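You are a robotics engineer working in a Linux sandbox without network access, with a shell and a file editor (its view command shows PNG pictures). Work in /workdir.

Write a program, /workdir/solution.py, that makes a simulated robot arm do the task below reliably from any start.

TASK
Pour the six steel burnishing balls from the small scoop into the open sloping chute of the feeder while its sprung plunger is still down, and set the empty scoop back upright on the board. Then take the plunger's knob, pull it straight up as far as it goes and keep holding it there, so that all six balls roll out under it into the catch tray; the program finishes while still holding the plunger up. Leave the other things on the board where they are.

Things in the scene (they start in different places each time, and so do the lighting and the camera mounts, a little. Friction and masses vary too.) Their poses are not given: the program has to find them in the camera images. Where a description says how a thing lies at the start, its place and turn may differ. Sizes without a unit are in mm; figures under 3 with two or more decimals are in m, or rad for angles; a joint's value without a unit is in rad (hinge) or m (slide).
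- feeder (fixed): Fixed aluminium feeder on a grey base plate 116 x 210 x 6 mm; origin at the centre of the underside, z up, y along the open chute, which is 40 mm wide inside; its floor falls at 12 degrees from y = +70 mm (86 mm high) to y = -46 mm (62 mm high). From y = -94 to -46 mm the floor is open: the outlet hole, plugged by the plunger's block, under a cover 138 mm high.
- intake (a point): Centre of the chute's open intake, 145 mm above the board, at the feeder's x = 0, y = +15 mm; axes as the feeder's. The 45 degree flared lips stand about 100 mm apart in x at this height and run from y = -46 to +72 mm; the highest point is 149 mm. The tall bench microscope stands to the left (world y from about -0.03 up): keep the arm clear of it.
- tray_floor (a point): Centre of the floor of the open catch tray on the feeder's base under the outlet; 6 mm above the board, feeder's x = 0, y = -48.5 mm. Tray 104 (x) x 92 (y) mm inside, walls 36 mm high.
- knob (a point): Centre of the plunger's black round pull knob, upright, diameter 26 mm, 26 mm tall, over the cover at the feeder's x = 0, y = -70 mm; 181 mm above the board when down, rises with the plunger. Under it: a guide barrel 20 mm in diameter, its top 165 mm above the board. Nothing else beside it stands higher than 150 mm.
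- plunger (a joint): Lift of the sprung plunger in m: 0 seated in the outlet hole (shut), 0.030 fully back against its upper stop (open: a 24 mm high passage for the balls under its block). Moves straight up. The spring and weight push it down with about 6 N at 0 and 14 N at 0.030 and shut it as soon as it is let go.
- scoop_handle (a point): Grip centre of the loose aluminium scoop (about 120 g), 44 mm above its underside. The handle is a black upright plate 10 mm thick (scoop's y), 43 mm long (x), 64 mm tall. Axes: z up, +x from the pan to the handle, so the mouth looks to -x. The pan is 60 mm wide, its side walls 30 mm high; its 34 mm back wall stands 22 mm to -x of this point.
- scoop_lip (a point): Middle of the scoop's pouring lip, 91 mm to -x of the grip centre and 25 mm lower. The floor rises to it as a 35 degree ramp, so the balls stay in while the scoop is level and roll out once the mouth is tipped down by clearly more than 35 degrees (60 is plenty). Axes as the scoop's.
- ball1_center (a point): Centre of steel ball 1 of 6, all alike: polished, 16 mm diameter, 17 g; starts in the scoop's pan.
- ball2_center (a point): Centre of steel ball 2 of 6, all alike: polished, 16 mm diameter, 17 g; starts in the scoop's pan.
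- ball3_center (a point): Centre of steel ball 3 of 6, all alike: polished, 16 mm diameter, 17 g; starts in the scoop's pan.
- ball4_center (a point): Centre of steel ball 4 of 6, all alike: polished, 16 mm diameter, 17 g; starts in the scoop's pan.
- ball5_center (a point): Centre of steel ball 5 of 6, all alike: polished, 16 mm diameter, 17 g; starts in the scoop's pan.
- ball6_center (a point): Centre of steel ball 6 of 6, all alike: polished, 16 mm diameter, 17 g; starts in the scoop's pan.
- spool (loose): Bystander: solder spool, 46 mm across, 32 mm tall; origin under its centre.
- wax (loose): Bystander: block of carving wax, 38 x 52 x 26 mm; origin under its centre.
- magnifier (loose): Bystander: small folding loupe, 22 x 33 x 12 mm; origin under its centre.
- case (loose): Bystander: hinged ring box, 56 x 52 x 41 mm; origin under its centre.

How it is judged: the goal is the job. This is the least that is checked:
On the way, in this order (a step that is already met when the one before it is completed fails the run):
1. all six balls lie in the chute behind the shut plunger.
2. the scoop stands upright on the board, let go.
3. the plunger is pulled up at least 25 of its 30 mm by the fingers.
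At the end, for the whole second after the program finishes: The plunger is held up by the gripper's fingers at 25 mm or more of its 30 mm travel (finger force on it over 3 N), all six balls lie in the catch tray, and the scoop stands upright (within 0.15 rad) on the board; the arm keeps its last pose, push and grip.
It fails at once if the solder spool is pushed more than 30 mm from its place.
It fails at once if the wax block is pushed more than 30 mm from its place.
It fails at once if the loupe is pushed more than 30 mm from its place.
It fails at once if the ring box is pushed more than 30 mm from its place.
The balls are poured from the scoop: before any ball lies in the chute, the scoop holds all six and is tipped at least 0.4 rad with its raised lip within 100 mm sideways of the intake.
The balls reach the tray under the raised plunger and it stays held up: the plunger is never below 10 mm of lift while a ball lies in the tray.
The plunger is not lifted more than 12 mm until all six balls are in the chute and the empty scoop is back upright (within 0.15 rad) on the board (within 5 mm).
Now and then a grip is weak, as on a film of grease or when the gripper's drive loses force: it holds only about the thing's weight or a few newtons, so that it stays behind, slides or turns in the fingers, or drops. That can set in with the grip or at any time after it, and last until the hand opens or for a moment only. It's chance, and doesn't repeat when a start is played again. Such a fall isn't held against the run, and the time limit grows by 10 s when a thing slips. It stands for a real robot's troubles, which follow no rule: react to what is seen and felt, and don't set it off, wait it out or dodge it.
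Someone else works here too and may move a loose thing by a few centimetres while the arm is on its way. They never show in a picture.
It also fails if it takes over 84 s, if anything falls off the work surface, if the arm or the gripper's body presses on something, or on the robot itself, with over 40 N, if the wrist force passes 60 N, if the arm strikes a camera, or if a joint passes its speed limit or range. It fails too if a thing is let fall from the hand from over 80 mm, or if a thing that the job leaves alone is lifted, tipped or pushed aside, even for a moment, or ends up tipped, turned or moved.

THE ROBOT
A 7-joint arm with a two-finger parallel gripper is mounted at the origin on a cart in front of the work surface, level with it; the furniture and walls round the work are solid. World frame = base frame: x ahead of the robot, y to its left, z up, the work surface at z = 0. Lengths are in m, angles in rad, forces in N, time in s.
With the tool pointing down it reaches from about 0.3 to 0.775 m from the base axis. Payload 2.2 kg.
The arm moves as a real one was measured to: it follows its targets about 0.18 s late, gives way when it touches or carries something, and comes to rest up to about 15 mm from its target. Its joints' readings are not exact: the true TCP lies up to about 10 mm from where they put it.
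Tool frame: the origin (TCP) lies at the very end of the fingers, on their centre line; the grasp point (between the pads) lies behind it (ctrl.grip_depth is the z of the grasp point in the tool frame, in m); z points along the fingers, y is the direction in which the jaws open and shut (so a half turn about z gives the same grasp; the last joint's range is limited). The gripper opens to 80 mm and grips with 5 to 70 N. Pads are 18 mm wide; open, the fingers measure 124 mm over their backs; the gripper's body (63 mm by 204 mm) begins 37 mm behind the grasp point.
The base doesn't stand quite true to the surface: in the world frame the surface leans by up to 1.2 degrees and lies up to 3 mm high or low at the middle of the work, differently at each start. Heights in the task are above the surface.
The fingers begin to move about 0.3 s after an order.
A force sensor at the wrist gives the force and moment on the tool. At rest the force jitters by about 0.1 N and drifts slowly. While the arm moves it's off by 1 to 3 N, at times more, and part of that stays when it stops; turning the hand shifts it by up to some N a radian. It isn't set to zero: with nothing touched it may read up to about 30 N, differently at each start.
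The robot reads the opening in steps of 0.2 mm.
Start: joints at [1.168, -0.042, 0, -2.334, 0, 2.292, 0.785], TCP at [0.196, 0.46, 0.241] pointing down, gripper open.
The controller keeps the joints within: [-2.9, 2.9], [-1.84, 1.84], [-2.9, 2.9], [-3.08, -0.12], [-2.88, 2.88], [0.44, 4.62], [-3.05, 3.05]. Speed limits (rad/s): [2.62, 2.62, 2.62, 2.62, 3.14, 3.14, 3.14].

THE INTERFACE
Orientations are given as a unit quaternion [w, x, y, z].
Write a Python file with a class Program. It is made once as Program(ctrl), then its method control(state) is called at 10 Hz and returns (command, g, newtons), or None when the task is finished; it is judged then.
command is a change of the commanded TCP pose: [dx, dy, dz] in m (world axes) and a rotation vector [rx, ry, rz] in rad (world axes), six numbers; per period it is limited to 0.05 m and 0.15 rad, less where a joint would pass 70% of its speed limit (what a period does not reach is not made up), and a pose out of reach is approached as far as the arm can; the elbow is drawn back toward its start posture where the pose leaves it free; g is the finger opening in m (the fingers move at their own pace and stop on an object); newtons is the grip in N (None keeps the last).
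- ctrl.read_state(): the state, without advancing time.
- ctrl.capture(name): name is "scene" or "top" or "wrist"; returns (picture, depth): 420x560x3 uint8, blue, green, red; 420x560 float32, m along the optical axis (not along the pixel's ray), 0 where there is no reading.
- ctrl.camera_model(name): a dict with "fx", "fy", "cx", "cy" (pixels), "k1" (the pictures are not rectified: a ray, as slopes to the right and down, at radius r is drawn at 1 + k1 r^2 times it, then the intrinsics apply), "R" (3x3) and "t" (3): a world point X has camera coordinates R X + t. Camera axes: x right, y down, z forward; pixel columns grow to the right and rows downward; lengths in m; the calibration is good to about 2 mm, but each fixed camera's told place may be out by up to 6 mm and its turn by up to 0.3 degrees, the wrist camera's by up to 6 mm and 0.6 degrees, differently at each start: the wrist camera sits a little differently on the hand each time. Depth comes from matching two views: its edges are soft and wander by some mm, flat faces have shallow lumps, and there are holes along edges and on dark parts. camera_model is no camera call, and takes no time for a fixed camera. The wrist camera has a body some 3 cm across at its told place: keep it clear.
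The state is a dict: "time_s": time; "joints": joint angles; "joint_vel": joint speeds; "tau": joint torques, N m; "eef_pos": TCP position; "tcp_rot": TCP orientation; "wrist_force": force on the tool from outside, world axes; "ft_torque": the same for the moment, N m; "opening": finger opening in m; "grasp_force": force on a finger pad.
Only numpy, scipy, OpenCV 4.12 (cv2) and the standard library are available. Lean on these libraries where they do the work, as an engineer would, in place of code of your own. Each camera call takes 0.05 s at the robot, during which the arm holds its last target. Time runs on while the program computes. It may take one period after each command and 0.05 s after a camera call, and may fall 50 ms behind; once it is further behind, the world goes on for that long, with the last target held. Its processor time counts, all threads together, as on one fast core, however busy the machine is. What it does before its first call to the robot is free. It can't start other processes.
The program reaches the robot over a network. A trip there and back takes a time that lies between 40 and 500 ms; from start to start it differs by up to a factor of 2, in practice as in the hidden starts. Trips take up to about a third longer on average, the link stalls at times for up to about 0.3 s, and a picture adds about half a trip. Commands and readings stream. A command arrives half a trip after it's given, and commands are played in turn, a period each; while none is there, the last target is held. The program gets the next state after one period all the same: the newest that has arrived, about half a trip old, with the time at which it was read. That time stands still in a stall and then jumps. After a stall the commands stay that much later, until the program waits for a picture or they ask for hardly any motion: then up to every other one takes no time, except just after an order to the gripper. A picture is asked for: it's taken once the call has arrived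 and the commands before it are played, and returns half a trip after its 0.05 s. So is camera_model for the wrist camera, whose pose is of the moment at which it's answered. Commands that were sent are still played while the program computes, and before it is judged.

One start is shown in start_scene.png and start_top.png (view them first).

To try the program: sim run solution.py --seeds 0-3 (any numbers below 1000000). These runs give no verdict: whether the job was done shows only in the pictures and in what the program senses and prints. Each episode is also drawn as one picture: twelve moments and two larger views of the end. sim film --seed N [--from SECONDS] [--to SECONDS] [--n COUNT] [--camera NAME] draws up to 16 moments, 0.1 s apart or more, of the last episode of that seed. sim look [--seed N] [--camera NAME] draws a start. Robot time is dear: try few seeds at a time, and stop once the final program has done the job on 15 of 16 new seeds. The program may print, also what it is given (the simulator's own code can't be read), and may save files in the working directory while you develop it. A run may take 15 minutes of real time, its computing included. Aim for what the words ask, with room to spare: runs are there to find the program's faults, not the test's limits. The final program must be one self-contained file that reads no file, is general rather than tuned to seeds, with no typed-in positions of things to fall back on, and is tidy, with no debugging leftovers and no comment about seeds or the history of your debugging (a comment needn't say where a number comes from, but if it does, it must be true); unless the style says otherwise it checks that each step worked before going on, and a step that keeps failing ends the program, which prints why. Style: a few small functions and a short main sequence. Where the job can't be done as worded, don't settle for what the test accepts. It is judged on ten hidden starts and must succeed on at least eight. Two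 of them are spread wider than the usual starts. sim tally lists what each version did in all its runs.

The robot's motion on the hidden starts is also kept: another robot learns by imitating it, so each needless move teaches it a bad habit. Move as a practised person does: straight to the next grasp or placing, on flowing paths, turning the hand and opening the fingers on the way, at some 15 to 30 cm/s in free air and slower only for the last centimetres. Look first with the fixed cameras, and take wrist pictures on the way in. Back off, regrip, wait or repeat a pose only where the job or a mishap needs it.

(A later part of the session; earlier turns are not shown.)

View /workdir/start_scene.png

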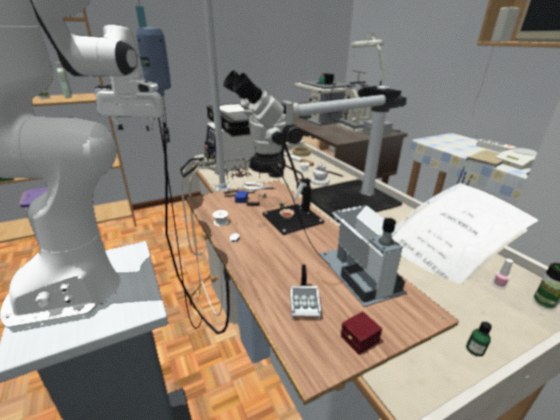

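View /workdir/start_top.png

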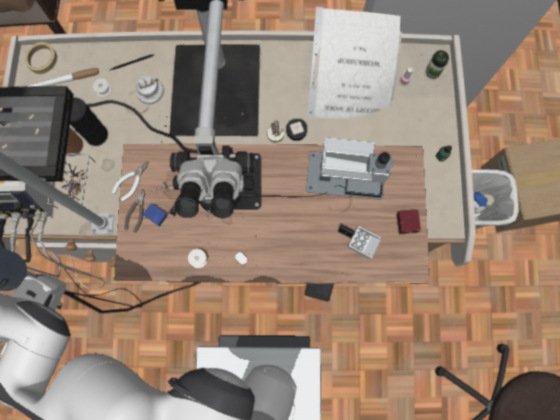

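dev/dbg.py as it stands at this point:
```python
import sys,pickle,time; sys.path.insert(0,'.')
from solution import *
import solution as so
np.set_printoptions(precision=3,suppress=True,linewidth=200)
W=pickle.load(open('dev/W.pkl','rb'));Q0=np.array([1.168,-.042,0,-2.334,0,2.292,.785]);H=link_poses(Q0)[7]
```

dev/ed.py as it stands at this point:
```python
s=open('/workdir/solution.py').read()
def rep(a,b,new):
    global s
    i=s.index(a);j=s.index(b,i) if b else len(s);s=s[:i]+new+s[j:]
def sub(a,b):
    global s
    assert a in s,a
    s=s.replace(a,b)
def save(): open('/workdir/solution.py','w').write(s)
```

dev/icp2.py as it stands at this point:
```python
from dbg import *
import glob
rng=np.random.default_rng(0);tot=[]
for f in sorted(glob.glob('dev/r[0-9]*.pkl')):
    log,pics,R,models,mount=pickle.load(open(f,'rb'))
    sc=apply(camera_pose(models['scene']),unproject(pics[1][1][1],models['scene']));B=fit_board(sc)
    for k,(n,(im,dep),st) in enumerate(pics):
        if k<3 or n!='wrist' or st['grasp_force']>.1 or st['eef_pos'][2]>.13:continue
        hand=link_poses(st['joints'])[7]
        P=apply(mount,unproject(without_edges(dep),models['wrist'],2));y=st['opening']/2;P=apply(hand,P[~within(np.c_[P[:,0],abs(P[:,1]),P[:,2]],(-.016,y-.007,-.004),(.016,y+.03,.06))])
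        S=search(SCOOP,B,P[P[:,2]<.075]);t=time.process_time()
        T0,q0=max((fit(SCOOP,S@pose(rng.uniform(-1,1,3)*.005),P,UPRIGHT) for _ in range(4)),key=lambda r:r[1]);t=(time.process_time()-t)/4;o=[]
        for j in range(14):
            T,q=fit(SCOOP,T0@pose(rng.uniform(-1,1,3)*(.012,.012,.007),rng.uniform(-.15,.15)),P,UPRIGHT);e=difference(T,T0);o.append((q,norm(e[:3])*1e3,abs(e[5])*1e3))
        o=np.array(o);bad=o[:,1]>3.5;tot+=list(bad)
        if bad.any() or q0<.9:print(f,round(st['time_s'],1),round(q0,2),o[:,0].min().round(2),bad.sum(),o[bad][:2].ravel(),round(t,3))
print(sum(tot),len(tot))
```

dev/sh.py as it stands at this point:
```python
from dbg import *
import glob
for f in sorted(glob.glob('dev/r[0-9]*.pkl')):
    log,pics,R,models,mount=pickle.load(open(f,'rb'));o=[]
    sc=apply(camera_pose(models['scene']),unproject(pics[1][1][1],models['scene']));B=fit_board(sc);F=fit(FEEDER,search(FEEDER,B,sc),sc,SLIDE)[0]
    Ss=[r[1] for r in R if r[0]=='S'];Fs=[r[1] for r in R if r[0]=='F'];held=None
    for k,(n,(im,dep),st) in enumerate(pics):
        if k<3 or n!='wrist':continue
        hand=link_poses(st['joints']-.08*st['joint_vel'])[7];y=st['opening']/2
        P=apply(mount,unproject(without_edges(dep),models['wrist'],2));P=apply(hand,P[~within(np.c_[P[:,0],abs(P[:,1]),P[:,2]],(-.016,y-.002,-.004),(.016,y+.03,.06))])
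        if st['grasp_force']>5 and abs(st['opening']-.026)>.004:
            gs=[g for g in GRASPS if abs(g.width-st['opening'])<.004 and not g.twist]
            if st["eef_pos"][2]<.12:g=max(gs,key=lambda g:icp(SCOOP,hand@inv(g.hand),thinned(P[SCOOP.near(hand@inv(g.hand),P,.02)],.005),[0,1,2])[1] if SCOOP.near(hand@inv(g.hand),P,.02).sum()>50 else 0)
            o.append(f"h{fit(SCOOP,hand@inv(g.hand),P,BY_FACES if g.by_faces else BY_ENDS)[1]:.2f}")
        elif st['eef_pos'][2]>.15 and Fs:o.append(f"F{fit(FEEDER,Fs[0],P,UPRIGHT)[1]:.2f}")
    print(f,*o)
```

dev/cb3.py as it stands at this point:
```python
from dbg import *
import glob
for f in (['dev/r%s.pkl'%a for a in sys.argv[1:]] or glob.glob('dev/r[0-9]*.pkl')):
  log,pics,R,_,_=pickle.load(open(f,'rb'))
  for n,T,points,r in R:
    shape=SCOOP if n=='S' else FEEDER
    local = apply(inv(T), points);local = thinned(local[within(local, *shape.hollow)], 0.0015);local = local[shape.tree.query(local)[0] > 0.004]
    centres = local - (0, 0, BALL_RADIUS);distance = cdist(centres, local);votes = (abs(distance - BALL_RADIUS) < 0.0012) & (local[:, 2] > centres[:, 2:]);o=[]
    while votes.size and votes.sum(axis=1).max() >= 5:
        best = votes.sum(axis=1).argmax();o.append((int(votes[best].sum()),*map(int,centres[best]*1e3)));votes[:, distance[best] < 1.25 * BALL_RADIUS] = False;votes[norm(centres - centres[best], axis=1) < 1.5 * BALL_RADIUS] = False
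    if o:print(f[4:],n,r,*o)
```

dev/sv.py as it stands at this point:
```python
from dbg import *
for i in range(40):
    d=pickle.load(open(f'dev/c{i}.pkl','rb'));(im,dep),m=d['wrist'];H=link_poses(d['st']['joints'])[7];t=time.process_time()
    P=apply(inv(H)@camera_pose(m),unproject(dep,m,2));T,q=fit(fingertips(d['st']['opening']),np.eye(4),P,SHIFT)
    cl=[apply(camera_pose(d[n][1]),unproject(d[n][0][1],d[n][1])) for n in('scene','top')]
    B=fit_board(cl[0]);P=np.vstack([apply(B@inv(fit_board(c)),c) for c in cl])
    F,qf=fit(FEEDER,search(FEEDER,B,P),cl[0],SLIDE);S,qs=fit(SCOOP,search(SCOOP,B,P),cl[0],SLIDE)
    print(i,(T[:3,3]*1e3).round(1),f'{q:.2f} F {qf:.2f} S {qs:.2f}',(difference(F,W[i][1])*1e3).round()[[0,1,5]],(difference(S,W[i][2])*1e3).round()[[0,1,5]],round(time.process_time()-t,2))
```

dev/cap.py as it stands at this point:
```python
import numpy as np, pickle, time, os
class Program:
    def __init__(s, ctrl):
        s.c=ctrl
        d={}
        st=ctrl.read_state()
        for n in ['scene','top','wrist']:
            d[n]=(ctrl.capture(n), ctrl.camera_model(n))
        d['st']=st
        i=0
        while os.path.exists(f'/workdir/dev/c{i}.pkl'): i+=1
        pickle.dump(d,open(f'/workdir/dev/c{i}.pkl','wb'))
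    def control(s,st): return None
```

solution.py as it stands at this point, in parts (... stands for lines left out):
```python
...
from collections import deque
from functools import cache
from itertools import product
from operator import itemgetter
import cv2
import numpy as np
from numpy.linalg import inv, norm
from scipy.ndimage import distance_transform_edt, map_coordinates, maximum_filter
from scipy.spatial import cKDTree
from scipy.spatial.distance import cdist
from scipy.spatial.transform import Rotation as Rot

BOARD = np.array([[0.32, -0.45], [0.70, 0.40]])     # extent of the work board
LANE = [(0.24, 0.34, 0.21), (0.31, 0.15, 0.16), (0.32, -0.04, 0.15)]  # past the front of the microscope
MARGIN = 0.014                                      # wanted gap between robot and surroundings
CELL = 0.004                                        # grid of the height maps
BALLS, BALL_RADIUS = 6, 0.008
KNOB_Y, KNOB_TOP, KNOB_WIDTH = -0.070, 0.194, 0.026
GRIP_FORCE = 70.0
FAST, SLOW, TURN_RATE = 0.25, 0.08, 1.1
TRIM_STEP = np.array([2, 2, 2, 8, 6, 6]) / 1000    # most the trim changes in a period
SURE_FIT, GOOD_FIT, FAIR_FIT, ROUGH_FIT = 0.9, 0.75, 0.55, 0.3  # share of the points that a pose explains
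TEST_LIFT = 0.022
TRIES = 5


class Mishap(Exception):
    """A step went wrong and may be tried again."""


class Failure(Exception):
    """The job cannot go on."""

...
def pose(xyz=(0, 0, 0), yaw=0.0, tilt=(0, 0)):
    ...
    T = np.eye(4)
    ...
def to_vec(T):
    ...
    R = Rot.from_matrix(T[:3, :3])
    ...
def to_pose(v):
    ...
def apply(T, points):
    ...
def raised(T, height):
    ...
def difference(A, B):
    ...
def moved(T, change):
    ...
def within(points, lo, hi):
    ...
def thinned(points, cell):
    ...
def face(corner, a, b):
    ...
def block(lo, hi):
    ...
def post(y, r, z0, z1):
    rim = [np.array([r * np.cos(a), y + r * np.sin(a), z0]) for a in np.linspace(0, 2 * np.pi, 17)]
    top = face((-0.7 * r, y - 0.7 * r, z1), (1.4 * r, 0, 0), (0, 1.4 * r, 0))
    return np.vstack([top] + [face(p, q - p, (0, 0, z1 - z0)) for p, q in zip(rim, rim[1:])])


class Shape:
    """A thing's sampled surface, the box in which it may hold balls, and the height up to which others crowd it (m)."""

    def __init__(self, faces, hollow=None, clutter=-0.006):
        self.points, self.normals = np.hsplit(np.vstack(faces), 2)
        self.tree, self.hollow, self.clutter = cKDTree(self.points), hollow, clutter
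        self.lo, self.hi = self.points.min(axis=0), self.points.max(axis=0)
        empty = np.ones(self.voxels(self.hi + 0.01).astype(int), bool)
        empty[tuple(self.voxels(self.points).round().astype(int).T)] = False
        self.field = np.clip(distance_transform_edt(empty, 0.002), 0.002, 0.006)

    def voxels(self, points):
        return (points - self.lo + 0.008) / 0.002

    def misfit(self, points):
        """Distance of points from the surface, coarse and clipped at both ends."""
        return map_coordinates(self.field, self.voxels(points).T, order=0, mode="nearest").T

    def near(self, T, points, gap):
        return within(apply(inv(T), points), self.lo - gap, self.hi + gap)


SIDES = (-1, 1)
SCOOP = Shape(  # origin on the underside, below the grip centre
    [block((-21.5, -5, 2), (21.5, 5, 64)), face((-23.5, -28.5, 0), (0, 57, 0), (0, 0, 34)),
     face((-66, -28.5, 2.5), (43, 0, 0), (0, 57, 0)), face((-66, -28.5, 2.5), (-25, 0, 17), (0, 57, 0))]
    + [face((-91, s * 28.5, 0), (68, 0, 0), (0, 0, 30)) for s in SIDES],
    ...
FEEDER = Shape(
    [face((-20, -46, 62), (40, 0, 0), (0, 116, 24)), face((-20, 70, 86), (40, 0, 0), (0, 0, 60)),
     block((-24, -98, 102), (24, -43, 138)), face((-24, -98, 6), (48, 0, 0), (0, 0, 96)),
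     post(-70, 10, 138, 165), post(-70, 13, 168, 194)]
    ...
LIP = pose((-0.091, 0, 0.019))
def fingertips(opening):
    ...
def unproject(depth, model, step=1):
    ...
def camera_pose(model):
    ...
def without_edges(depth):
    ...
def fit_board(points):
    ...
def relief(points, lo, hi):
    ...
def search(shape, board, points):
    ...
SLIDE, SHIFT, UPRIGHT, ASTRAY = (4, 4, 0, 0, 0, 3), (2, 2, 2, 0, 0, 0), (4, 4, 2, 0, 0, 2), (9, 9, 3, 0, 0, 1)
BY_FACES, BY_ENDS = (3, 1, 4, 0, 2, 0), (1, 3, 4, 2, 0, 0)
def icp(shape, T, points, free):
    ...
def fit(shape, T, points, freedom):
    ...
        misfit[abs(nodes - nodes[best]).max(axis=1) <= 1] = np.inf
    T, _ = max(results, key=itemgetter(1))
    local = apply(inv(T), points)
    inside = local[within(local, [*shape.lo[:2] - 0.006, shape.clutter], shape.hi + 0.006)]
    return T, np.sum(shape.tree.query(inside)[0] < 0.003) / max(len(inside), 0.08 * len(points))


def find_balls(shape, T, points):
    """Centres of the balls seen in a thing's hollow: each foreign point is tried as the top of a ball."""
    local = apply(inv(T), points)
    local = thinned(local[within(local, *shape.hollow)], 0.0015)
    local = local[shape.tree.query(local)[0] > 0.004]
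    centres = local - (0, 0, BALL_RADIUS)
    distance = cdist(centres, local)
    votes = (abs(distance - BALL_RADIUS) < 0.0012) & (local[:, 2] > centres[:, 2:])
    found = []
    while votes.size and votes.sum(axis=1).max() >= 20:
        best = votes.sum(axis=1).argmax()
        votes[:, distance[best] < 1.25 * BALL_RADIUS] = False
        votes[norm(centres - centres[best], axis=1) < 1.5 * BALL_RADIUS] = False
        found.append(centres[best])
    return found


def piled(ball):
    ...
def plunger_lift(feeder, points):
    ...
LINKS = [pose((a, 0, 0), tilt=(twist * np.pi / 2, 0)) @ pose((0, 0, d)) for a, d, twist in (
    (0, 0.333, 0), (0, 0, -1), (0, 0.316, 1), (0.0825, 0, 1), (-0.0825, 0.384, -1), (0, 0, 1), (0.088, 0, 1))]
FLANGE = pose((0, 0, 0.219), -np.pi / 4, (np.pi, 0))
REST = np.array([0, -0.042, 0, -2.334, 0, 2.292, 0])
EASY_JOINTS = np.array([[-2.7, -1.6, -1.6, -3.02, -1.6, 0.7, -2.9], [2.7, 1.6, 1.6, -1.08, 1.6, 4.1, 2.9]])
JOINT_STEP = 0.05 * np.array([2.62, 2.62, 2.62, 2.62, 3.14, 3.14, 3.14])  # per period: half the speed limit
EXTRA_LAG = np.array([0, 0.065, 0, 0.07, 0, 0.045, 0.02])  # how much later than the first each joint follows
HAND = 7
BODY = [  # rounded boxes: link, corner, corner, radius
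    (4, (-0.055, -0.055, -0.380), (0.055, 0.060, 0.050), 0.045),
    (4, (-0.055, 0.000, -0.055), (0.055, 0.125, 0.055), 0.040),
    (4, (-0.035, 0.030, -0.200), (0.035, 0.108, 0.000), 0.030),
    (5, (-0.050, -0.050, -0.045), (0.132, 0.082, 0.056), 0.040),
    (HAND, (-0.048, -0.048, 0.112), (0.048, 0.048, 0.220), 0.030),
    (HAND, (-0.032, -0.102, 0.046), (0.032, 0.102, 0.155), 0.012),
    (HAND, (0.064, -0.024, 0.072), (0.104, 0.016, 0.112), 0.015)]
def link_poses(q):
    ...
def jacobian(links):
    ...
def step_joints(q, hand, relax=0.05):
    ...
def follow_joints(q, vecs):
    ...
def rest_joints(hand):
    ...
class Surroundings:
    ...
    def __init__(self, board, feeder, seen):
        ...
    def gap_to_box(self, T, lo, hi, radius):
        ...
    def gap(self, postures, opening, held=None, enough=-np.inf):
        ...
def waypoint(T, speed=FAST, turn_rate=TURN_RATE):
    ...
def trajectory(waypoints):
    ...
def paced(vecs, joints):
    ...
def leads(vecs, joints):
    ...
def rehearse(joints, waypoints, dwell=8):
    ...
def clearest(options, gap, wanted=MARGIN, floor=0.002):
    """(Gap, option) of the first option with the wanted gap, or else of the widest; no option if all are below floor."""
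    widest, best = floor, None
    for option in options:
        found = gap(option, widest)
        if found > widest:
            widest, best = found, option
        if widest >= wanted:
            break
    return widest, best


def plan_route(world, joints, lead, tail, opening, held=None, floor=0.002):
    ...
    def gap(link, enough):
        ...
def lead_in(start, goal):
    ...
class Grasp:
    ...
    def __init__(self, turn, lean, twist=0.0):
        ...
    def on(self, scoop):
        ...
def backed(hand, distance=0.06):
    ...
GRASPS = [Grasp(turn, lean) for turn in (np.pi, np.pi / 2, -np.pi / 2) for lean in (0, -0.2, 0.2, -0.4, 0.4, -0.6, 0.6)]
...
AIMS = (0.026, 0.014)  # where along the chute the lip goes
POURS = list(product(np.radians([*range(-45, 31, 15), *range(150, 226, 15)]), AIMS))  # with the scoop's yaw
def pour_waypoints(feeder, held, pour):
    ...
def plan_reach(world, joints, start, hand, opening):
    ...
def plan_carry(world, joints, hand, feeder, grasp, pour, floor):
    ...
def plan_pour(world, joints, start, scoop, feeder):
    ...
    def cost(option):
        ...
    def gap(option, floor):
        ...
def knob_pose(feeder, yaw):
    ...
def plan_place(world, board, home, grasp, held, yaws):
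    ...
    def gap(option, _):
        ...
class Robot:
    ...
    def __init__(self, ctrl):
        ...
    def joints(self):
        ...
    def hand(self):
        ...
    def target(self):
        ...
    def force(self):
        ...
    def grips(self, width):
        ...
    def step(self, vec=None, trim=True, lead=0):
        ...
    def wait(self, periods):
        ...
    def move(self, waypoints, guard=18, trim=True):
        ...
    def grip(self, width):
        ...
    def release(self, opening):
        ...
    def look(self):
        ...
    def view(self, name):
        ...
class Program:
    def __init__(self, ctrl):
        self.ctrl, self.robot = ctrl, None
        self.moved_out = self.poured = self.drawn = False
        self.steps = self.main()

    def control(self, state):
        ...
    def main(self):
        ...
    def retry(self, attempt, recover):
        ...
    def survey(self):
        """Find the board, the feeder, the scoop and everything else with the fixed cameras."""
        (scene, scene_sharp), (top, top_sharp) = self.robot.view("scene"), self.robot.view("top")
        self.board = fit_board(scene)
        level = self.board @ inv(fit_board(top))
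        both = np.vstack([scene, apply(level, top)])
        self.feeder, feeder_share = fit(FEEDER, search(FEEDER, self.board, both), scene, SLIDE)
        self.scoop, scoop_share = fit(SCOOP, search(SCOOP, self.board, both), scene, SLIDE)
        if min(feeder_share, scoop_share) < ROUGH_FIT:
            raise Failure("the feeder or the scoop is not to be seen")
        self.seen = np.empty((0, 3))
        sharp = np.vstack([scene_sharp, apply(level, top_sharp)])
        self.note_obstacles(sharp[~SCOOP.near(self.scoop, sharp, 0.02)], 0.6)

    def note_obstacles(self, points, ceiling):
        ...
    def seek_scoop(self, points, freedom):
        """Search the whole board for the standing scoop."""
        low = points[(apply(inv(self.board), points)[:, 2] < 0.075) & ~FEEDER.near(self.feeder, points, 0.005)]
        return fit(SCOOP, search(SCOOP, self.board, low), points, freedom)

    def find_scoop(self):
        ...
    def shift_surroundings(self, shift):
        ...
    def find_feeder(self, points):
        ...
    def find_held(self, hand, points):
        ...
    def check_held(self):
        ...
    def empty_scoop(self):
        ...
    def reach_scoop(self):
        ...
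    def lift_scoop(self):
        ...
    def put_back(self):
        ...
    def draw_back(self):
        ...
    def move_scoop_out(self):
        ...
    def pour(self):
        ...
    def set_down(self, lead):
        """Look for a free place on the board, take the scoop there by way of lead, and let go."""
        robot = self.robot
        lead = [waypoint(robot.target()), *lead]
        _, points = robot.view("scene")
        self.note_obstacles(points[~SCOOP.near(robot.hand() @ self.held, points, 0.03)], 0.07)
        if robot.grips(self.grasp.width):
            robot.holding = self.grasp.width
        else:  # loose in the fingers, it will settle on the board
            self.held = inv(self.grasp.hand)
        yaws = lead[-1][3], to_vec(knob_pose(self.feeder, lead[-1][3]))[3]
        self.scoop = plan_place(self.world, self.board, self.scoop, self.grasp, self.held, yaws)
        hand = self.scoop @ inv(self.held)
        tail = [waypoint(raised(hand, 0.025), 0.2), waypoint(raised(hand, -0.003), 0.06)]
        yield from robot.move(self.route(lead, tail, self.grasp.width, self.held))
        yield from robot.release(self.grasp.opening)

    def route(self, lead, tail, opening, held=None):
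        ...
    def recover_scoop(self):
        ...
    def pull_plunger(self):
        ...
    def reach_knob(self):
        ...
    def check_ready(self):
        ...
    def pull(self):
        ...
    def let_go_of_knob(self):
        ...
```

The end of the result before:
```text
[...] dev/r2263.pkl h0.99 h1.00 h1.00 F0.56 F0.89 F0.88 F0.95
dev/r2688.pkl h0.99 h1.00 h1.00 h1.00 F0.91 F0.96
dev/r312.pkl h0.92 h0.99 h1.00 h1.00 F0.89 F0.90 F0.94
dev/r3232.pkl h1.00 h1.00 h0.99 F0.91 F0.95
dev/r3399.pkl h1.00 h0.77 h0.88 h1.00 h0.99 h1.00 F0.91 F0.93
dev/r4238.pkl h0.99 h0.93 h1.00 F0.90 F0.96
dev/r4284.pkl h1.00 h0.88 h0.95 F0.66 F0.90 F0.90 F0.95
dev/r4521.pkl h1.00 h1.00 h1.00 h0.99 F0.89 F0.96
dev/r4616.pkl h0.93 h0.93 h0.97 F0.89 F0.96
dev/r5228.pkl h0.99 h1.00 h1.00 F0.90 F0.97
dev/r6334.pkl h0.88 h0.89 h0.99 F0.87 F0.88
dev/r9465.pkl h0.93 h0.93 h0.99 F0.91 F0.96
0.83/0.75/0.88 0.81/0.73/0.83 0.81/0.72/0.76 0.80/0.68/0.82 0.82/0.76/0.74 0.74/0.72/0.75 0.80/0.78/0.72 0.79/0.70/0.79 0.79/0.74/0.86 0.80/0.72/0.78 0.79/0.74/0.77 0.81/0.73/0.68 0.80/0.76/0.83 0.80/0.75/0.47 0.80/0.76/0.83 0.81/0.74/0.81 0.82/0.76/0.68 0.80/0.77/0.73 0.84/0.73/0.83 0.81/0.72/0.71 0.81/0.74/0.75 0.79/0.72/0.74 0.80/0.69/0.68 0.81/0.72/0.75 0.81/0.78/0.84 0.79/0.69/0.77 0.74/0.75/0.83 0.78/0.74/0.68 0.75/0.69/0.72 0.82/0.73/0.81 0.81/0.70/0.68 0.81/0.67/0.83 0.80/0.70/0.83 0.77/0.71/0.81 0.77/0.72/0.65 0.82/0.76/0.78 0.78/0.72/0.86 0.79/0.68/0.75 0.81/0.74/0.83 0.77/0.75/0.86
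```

```bash
cd /workdir && export OMP_NUM_THREADS=1 OPENBLAS_NUM_THREADS=1 && python3 - <<'E'
import sys;sys.path.insert(0,'dev')
from dbg import *
img=np.zeros((700,1500,3),np.uint8)
for j,t in enumerate(('145','6334','3232')):
    R=pickle.load(open(f'dev/r{t}.pkl','rb'))[2];n,T,P,r=[x for x in R if x[0]=='S'][0];L=apply(inv(T),P)*1e3
    for (a,b,ox,oy,m) in ((1,2,250,330,(L[:,0]>-80)&(L[:,0]<-30)),(0,2,400,680,abs(L[:,1])<20)):
        for p in SCOOP.points*1e3:
            if (a==1 and -80<p[0]<-30) or (a==0 and abs(p[1])<20):cv2.circle(img,(int(500*j+ox+4*p[a]),int(oy-4*p[b])),1,(0,0,255))
        for p in L[m]:cv2.circle(img,(int(500*j+ox+4*p[a]),int(oy-4*p[b])),0,(255,255,255))
cv2.imwrite('dev/B.png',img)
E
```

View /workdir/dev/B.png

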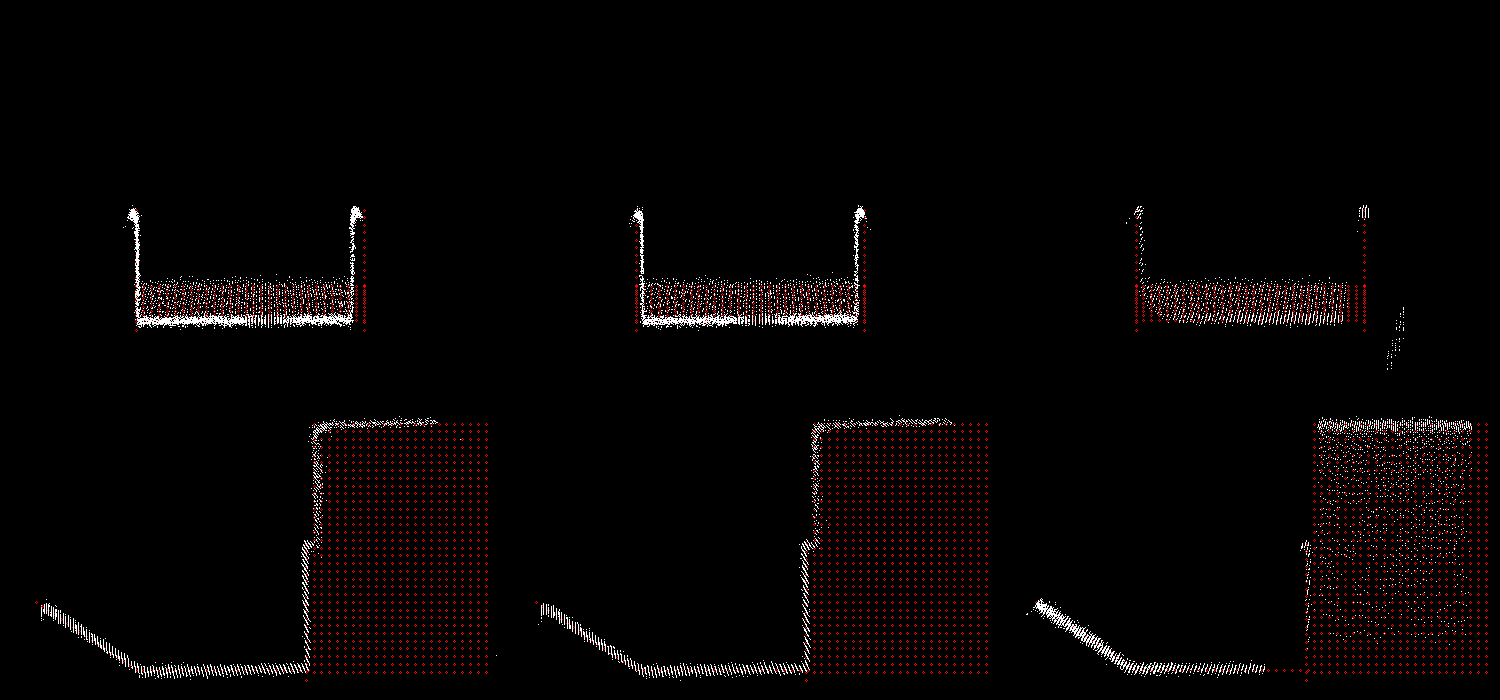

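```bash
cd /workdir && export OMP_NUM_THREADS=1 OPENBLAS_NUM_THREADS=1 && cat > dev/e24.py <<'E'
from ed import *
sub("[face((-91, s * 28.5, 0), (68, 0, 0), (0, 0, 30)) for s in SIDES]","[face((-91, y, 0), (68, 0, 0), (0, 0, 30)) for y in (-30, -27, 27, 30)]")
sub("or else of the widest; no option if all are below floor.","or else of the widest above floor, or of None.")
save()
E
(cd dev; python3 e24.py);  python3 dev/icp2.py; python3 dev/sh.py; python3 dev/cb3.py | grep ' S '; python3 dev/sv.py | awk '{for(i=1;i<=NF;i++){if($i=="F")printf "%s ", $(i+3)}}'
```

```text
dev/r10655.pkl 16.5 1.0 0.95 2 [ 0.99   3.606 19.729  0.99   4.99  13.32 ] 0.107
dev/r145.pkl 5.3 1.0 0.98 1 [ 0.99   3.652 44.978] 0.091
dev/r1969.pkl 19.6 0.95 0.8 6 [ 0.916  5.136 63.758  0.925  4.954 58.029] 0.09
dev/r312.pkl 6.9 1.0 0.95 2 [ 0.966  4.139 38.907  0.952  4.889 73.076] 0.091
dev/r3232.pkl 17.9 0.99 0.76 1 [ 0.759  9.783 43.79 ] 0.096
dev/r4238.pkl 5.6 0.94 0.75 8 [ 0.874  4.197 27.681  0.949  4.944 63.78 ] 0.063
dev/r4616.pkl 5.8 0.99 0.82 2 [ 0.837  3.563  6.783  0.826  3.998 13.37 ] 0.062
dev/r4616.pkl 17.4 0.99 0.69 1 [ 0.69   9.892 38.118] 0.059
dev/r6334.pkl 16.5 1.0 0.97 1 [ 0.973  4.21  75.714] 0.087
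dev/r9465.pkl 6.0 1.0 0.97 1 [ 0.99   4.298 12.731] 0.107
25 672
dev/r10655.pkl h0.95 h1.00 h0.84 h1.00 h0.97 h0.97 F0.89 F0.96
dev/r145.pkl h1.00 h1.00 h1.00 F0.91 F0.97
dev/r1899.pkl h0.99 h1.00 h1.00 h1.00 F0.90 F0.97
dev/r1902.pkl h1.00 h1.00 h0.99 F0.89 F0.94
dev/r1969.pkl h1.00 h0.99 h1.00 h1.00 h1.00 h1.00 h0.88 F0.91 F0.96
dev/r2263.pkl h0.98 h1.00 h1.00 F0.56 F0.89 F0.88 F0.95
dev/r2688.pkl h1.00 h1.00 h1.00 h1.00 F0.91 F0.96
dev/r312.pkl h0.99 h1.00 h1.00 h1.00 F0.89 F0.90 F0.94
dev/r3232.pkl h1.00 h1.00 h1.00 F0.91 F0.95
dev/r3399.pkl h0.99 h0.82 h0.82 h0.99 h1.00 h1.00 F0.91 F0.93
dev/r4238.pkl h0.96 h0.99 h1.00 F0.90 F0.96
dev/r4284.pkl h1.00 h1.00 h0.99 F0.66 F0.90 F0.90 F0.95
dev/r4521.pkl h1.00 h1.00 h0.99 h1.00 F0.89 F0.96
dev/r4616.pkl h0.97 h0.98 h0.99 F0.89 F0.96
dev/r5228.pkl h1.00 h1.00 h1.00 F0.90 F0.97
dev/r6334.pkl h1.00 h1.00 h0.93 F0.87 F0.88
dev/r9465.pkl h1.00 h1.00 h0.99 F0.91 F0.96
r1899.pkl S 0 (7, -31, 2, 6) (7, -62, -23, 9)
0.87 0.86 0.79 0.82 0.74 0.75 0.84 0.89 0.79 0.80 0.78 0.69 0.85 0.73 0.82 0.87 0.72 0.77 0.90 0.72 0.76 0.76 0.87 0.75 0.82 0.77 0.82 0.72 0.77 0.65 0.69 0.89 0.85 0.84 0.84 0.81 0.79 0.68 0.85 0.91
```

```bash
cd /workdir && cat > dev/e25.py <<'E'
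from ed import *
rep("BOARD = np.array","class Mishap",'''BOARD = np.array([[0.32, -0.45], [0.70, 0.40]])                       # extent of the work board
LANE = [(0.24, 0.34, 0.21), (0.31, 0.15, 0.16), (0.32, -0.04, 0.15)]  # the way past the microscope
MARGIN = 0.014                                                        # wanted gap to the surroundings
CELL = 0.004                                                          # grid of the height maps
TRIM_STEP = np.array([2, 2, 2, 8, 6, 6]) / 1000                       # most the trim changes in a period
SURE_FIT, GOOD_FIT, FAIR_FIT, ROUGH_FIT = 0.9, 0.75, 0.55, 0.3        # share of the points a pose explains
BALLS, BALL_RADIUS = 6, 0.008
KNOB_Y, KNOB_TOP, KNOB_WIDTH = -0.070, 0.194, 0.026
FAST, SLOW, TURN_RATE = 0.25, 0.08, 1.1
GRIP_FORCE = 70.0
TEST_LIFT = 0.022
TRIES = 5


''')
sub('''        self.moved_out = self.poured''','''        self.board = self.feeder = self.scoop = self.seen = self.world = None  # what has been seen
        self.grasp = self.way = self.carry = self.held = None                  # the plan, and the scoop in the hand
        self.moved_out = self.poured''')
save()
E
(cd dev; python3 e25.py); python3 -m pyflakes solution.py; awk 'length>120{print FNR}' solution.py; sim run solution.py --seeds 100-103; sim tally | tail -2
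```

```text
seed 100: ran (2.4 s, 0.56 s of it while the program computed)
  peaks (forces smoothed over 0.04 s; joint_speed as a share of its limit): {'wrist_N': 0.03, 'joint_speed': 0.0}
  printed:
    Stopped: there is no room to take the scoop.
seed 101: ran (27.33 s, 2.6 s of it while the program computed)
  peaks (forces smoothed over 0.04 s; joint_speed as a share of its limit): {'wrist_N': 22.01, 'joint_speed': 0.63}
  printed:
    Done: the balls have left the chute and the plunger is held up.
seed 102: ran (24.4 s, 1.02 s of it while the program computed)
  peaks (forces smoothed over 0.04 s; joint_speed as a share of its limit): {'wrist_N': 19.66, 'joint_speed': 0.56}
  printed:
    Done: the balls have left the chute and the plunger is held up.
seed 103: ran (24.93 s, 1.38 s of it while the program computed)
  peaks (forces smoothed over 0.04 s; joint_speed as a share of its limit): {'wrist_N': 24.67, 'joint_speed': 0.54}
  printed:
    Done: the balls have left the chute and the plunger is held up.
seed 101 drawn, picture: /workdir/pics/film_75_101.png
seed 102 drawn, picture: /workdir/pics/film_75_102.png
seed 103 drawn, picture: /workdir/pics/film_75_103.png
4 run
version 23, dev/d.py: 1 runs, on seeds 19; peak wrist force 20 N, highest fall 46 mm, largest shift of a thing to be left alone 0 mm
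version 24, solution.py as it stands: 4 runs, on seeds 100-103; peak wrist force 25 N, highest fall 43 mm, largest shift of a thing to be left alone 0 mm
```

```bash
cd /workdir && export OMP_NUM_THREADS=1 OPENBLAS_NUM_THREADS=1 && sim look --seed 100 --camera top; sim look --seed 100 --camera scene; sim run dev/cap.py --seeds 100 | head -3; cat > dev/lay.py <<'E'
from dbg import *
def layout(i):
    d=pickle.load(open(f'dev/c{i}.pkl','rb'))
    class Rb:
        def view(s,n):
            (im,dep),m=d[n];C=camera_pose(m);return apply(C,unproject(dep,m)),apply(C,unproject(without_edges(dep),m,2))
    p=Program(None);p.robot=Rb();p.survey();return p
E
python3 - <<'E'
import sys;sys.path.insert(0,'dev')
from lay import *
p=layout(40);print(to_vec(p.scoop),to_vec(p.feeder));w=p.world
for g in GRASPS:
    h=g.on(p.scoop);Q=[rest_joints(h),rest_joints(backed(h))];l=link_poses(Q[0])
    print(to_vec(g.hand)[[3,5]],g.twist,round(w.gap(Q,g.opening)*1e3,1),np.array([w.gap_to_box(l[k],*b) for k,*b in BODY])*1e3,Q[0],norm(jacobian(l),-2).round(3))
E
```

```text
picture: /workdir/pics/look_1.png
picture: /workdir/pics/look_2.png
seed 100: ran (1.77 s)
  peaks (forces smoothed over 0.04 s; joint_speed as a share of its limit): {'wrist_N': 0.03, 'joint_speed': 0.0}
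1 run
Traceback (most recent call last):
  File "<stdin>", line 3, in <module>
  File "/workdir/dev/lay.py", line 7, in layout
    p=Program(None);p.robot=Rb();p.survey();return p
                                 ~~~~~~~~^^
  File "/workdir/solution.py", line 751, in survey
    raise Failure("the feeder or the scoop is not to be seen")
solution.Failure: the feeder or the scoop is not to be seen
```

View /workdir/pics/look_1.png

View /workdir/pics/look_2.png

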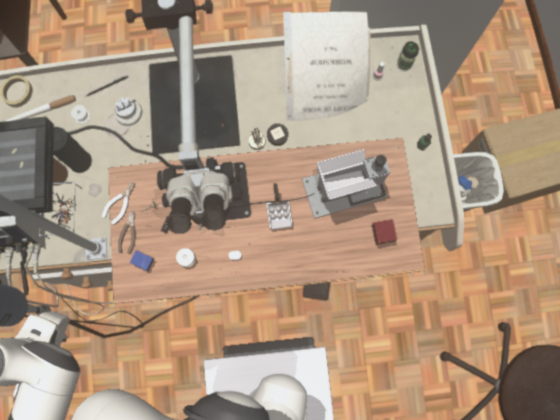

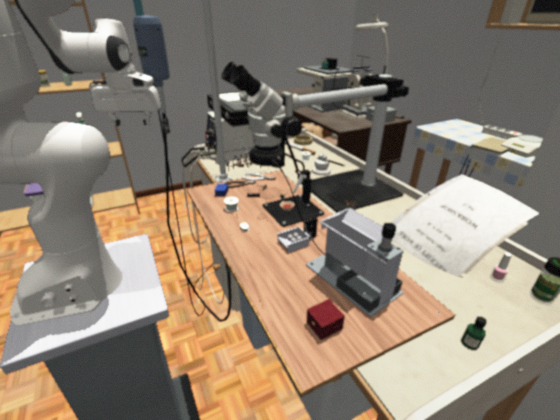

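```bash
cd /workdir && export OMP_NUM_THREADS=1 OPENBLAS_NUM_THREADS=1 && python3 - <<'E'
import sys;sys.path.insert(0,'dev')
from lay import *
d=pickle.load(open('dev/c40.pkl','rb'))
cl=[apply(camera_pose(d[n][1]),unproject(d[n][0][1],d[n][1])) for n in('scene','top')]
B=fit_board(cl[0]);cl=[apply(B@inv(fit_board(c)),c) for c in cl];P=np.vstack(cl)
for sh in(FEEDER,SCOOP):
  for c in (P,cl[0],cl[1]):
    T=search(sh,B,c);F,q=fit(sh,T,cl[0],SLIDE);print(to_vec(T),to_vec(F),q)
im=[]
for c in (*cl,P):
    c=apply(inv(B),c);c=c[(c[:,2]>.01)&(c[:,2]<.21)];h=relief(c,np.array([.3,-.45]),np.array([.8,.15]));im.append(cv2.applyColorMap(np.clip(h[::-1,::-1]*2500,0,255).astype('u1'),cv2.COLORMAP_TURBO))
cv2.imwrite('dev/B.png',cv2.resize(np.hstack(im),None,fx=4,fy=4,interpolation=0))
E
```

View /workdir/dev/B.png

```text
[ 0.576 -0.274  0.005  0.209 -0.003  0.009] [ 0.566 -0.267  0.006  0.181 -0.003  0.009] 0.7280405405405406
[ 0.576 -0.262  0.005  0.209 -0.003  0.009] [ 0.566 -0.267  0.006  0.184 -0.003  0.009] 0.7080536912751678
[ 0.568 -0.274  0.006  0.209 -0.003  0.009] [ 0.567 -0.266  0.005  0.178 -0.003  0.009] 0.688135593220339
[ 0.54  -0.05   0.005  0.628  0.001  0.009] [ 0.551 -0.057  0.005  0.623  0.001  0.009] 0.21296296296296297
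[ 0.564 -0.078  0.005  0.    -0.005  0.008] [ 0.563 -0.08   0.005  0.048 -0.004  0.008] 0.7295081967213115
[ 0.54  -0.07   0.005  2.094  0.009 -0.   ] [ 0.544 -0.076  0.005  2.086  0.009 -0.   ] 0.41904761904761906
```

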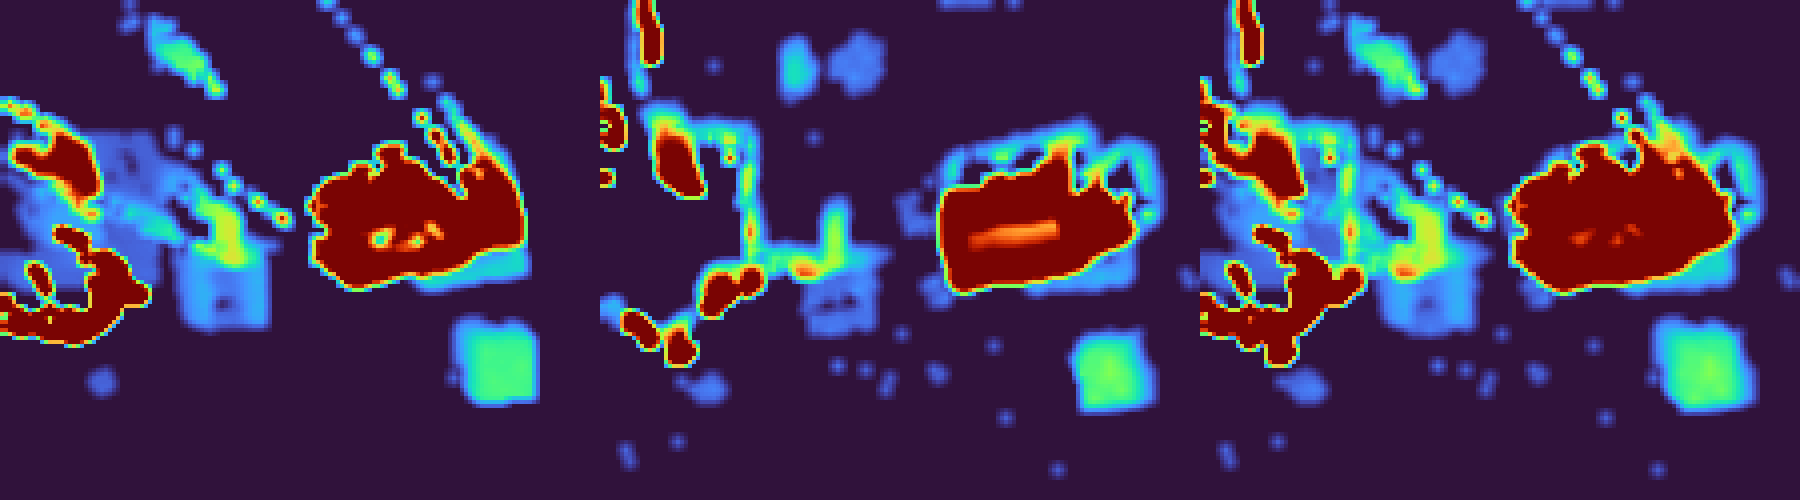

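```bash
cd /workdir && export OMP_NUM_THREADS=1 OPENBLAS_NUM_THREADS=1 && cat > dev/e26.py <<'E'
from ed import *
sub('''def find_balls(''','''def locate(shape, board, clouds, points, freedom):
    """(Pose, share) of a standing thing: sought in each cloud in turn, until it explains the points well."""
    best = None, -1
    for cloud in clouds:
        best = max(best, fit(shape, search(shape, board, cloud), points, freedom), key=itemgetter(1))
        if best[1] > FAIR_FIT + 0.1:
            break
    return best


def find_balls(''')
rep("        both = np.vstack([scene, apply(level, top)])","        if min(feeder_share",'''        sharp = np.vstack([scene_sharp, apply(level, top_sharp)])
        clouds = np.vstack([scene, apply(level, top)]), scene, sharp
        self.feeder, feeder_share = locate(FEEDER, self.board, clouds, scene, SLIDE)
        self.scoop, scoop_share = locate(SCOOP, self.board, clouds, scene, SLIDE)
''')
sub('''        sharp = np.vstack([scene_sharp, apply(level, top_sharp)])
        self.note_obstacles''','''        self.note_obstacles''')
sub("        return fit(SCOOP, search(SCOOP, self.board, low), points, freedom)","        return locate(SCOOP, self.board, (low, points), points, freedom)")
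sub("if best[1] > FAIR_FIT + 0.1:","if best[1] > GOOD_FIT - 0.1:")
save()
E
(cd dev; python3 e26.py); python3 - <<'E'
import sys;sys.path.insert(0,'dev')
from lay import *
p=layout(40);print(to_vec(p.scoop),to_vec(p.feeder));w=p.world
for g in GRASPS:
    h=g.on(p.scoop);Q=[rest_joints(h),rest_joints(backed(h))];l=link_poses(Q[0])
    print(to_vec(g.hand)[[3,5]],g.twist,round(w.gap(Q,g.opening)*1e3,1),(np.array([w.gap_to_box(l[k],*b) for k,*b in BODY])*1e3).round(),Q[0],norm(jacobian(l),-2).round(3))
E
```

```text
[ 0.563 -0.08   0.005  0.048 -0.004  0.008] [ 0.566 -0.267  0.006  0.181 -0.003  0.009]
[3.142 0.   ] 0.0 -54.4 [  0. -48. -27.  11.  37.   3.  inf] [-0.135  0.523 -0.004 -2.13  -0.007  2.645 -2.536] 0.205
[ 3.142 -0.2  ] 0.0 -56.8 [ -9. -53. -49.   6.  inf   8.  inf] [-0.112  0.584 -0.019 -1.968 -0.042  2.347 -2.5  ] 0.189
[3.142 0.2  ] 0.0 -24.5 [ 24. -16. -16.  18.  29.   0.  inf] [-0.189  0.501  0.048 -2.261  0.053  2.951 -2.604] 0.21
[ 3.142 -0.4  ] 0.0 -59.8 [-12. -60. -49.   8.  inf   8.  inf] [-0.094  0.68  -0.028 -1.776 -0.059  2.052 -2.485] 0.169
[3.142 0.4  ] 0.0 -25.0 [47. -5.  7. 32. 29.  1. inf] [-0.337  0.531  0.186 -2.356  0.047  3.262 -2.647] 0.165
[ 3.142 -0.6  ] 0.0 -46.0 [-13. -31. -46.  19.  inf  10.  inf] [-0.077  0.809 -0.038 -1.552 -0.068  1.759 -2.481] 0.144
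[3.142 0.6  ] 0.0 -3.7 [72. 23. 35. 50. 33.  5. inf] [-0.468  0.613  0.29  -2.411 -0.026  3.571 -2.656] 0.177
[1.571 0.   ] 0.0 -54.4 [  0. -48. -27.  11.  37.  48.  inf] [-0.135  0.523 -0.004 -2.13  -0.007  2.645 -0.965] 0.205
[ 1.571 -0.2  ] 0.0 -46.2 [ 19. -46. -28.  34.  45.  58.  inf] [-0.289  0.54   0.119 -2.09   0.234  2.561 -1.218] 0.198
[1.571 0.2  ] 0.0 -49.6 [-13. -31. -22. -30.   9.  26.  33.] [ 0.042  0.526 -0.156 -2.143 -0.278  2.669 -0.679] 0.199
[ 1.571 -0.4  ] 0.0 -14.5 [ 41. -15.   7.  49.  19.  33.  inf] [-0.406  0.577  0.193 -2.03   0.424  2.431 -1.414] 0.192
[1.571 0.4  ] 0.0 -65.3 [-29. -35. -10. -57. -18.  17.  27.] [ 0.192  0.549 -0.275 -2.128 -0.549  2.625 -0.392] 0.189
[ 1.571 -0.6  ] 0.0 -6.5 [73. 32. 52. 25. -6.  7. inf] [-0.51   0.635  0.248 -1.956  0.549  2.275 -1.546] 0.186
[1.571 0.6  ] 0.0 -67.3 [-51. -37.  -6. -58. -35.  18.  15.] [ 0.293  0.584 -0.33  -2.094 -0.779  2.516 -0.148] 0.188
[-1.571  0.   ] 0.0 -54.4 [  0. -48. -27.  11.  37.  48.  11.] [-0.135  0.523 -0.004 -2.13  -0.007  2.645  2.177] 0.205
[-1.571 -0.2  ] 0.0 -49.6 [-13. -31. -22. -30.   9.  26.  28.] [ 0.042  0.526 -0.156 -2.143 -0.278  2.669  2.463] 0.199
[-1.571  0.2  ] 0.0 -46.2 [ 19. -46. -28.  34.  45.  58.  -4.] [-0.289  0.54   0.119 -2.09   0.234  2.561  1.924] 0.198
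[-1.571 -0.4  ] 0.0 -65.3 [-29. -35. -10. -57. -18.  17.  inf] [ 0.192  0.549 -0.275 -2.128 -0.549  2.625  2.75 ] 0.189
[-1.571  0.4  ] 0.0 -14.5 [ 41. -15.   7.  49.  19.  33. -15.] [-0.406  0.577  0.193 -2.03   0.424  2.431  1.728] 0.192
[-1.571 -0.6  ] 0.0 -67.3 [-51. -37.  -6. -58. -35.  18.  inf] [ 0.293  0.584 -0.33  -2.094 -0.779  2.516  2.994] 0.188
[-1.571  0.6  ] 0.0 -10.9 [ 73.  32.  52.  25.  -6.   7. -11.] [-0.51   0.635  0.248 -1.956  0.549  2.275  1.596] 0.186
[3.142 0.   ] -0.35 -54.4 [  0. -48. -27.  11.  36.  14.  inf] [-0.135  0.523 -0.004 -2.13  -0.007  2.645 -2.186] 0.205
[3.142 0.   ] 0.35 -54.4 [  0. -48. -27.  11.  38.  -2.  inf] [-0.135  0.523 -0.004 -2.13  -0.007  2.645  3.397] 0.205
[3.142 0.2  ] -0.35 -19.0 [ 18. -19. -13.   3.  14.   1.  inf] [-0.081  0.502 -0.058 -2.262 -0.063  2.952 -2.122] 0.208
[3.142 0.2  ] 0.35 -37.6 [ 23. -29. -12.  29.  42.  -2.  inf] [-0.275  0.506  0.131 -2.243  0.16   2.904  3.211] 0.2
[ 3.142 -0.2  ] -0.35 -52.6 [ -0. -53. -45.  16.  55.   5.  inf] [-0.157  0.584  0.012 -1.967  0.026  2.346 -2.22 ] 0.189
[ 3.142 -0.2  ] 0.35 -64.3 [-18. -54. -49.  -4.  38.   4.  inf] [-0.068  0.576 -0.051 -1.987 -0.109  2.378  3.502] 0.191
```

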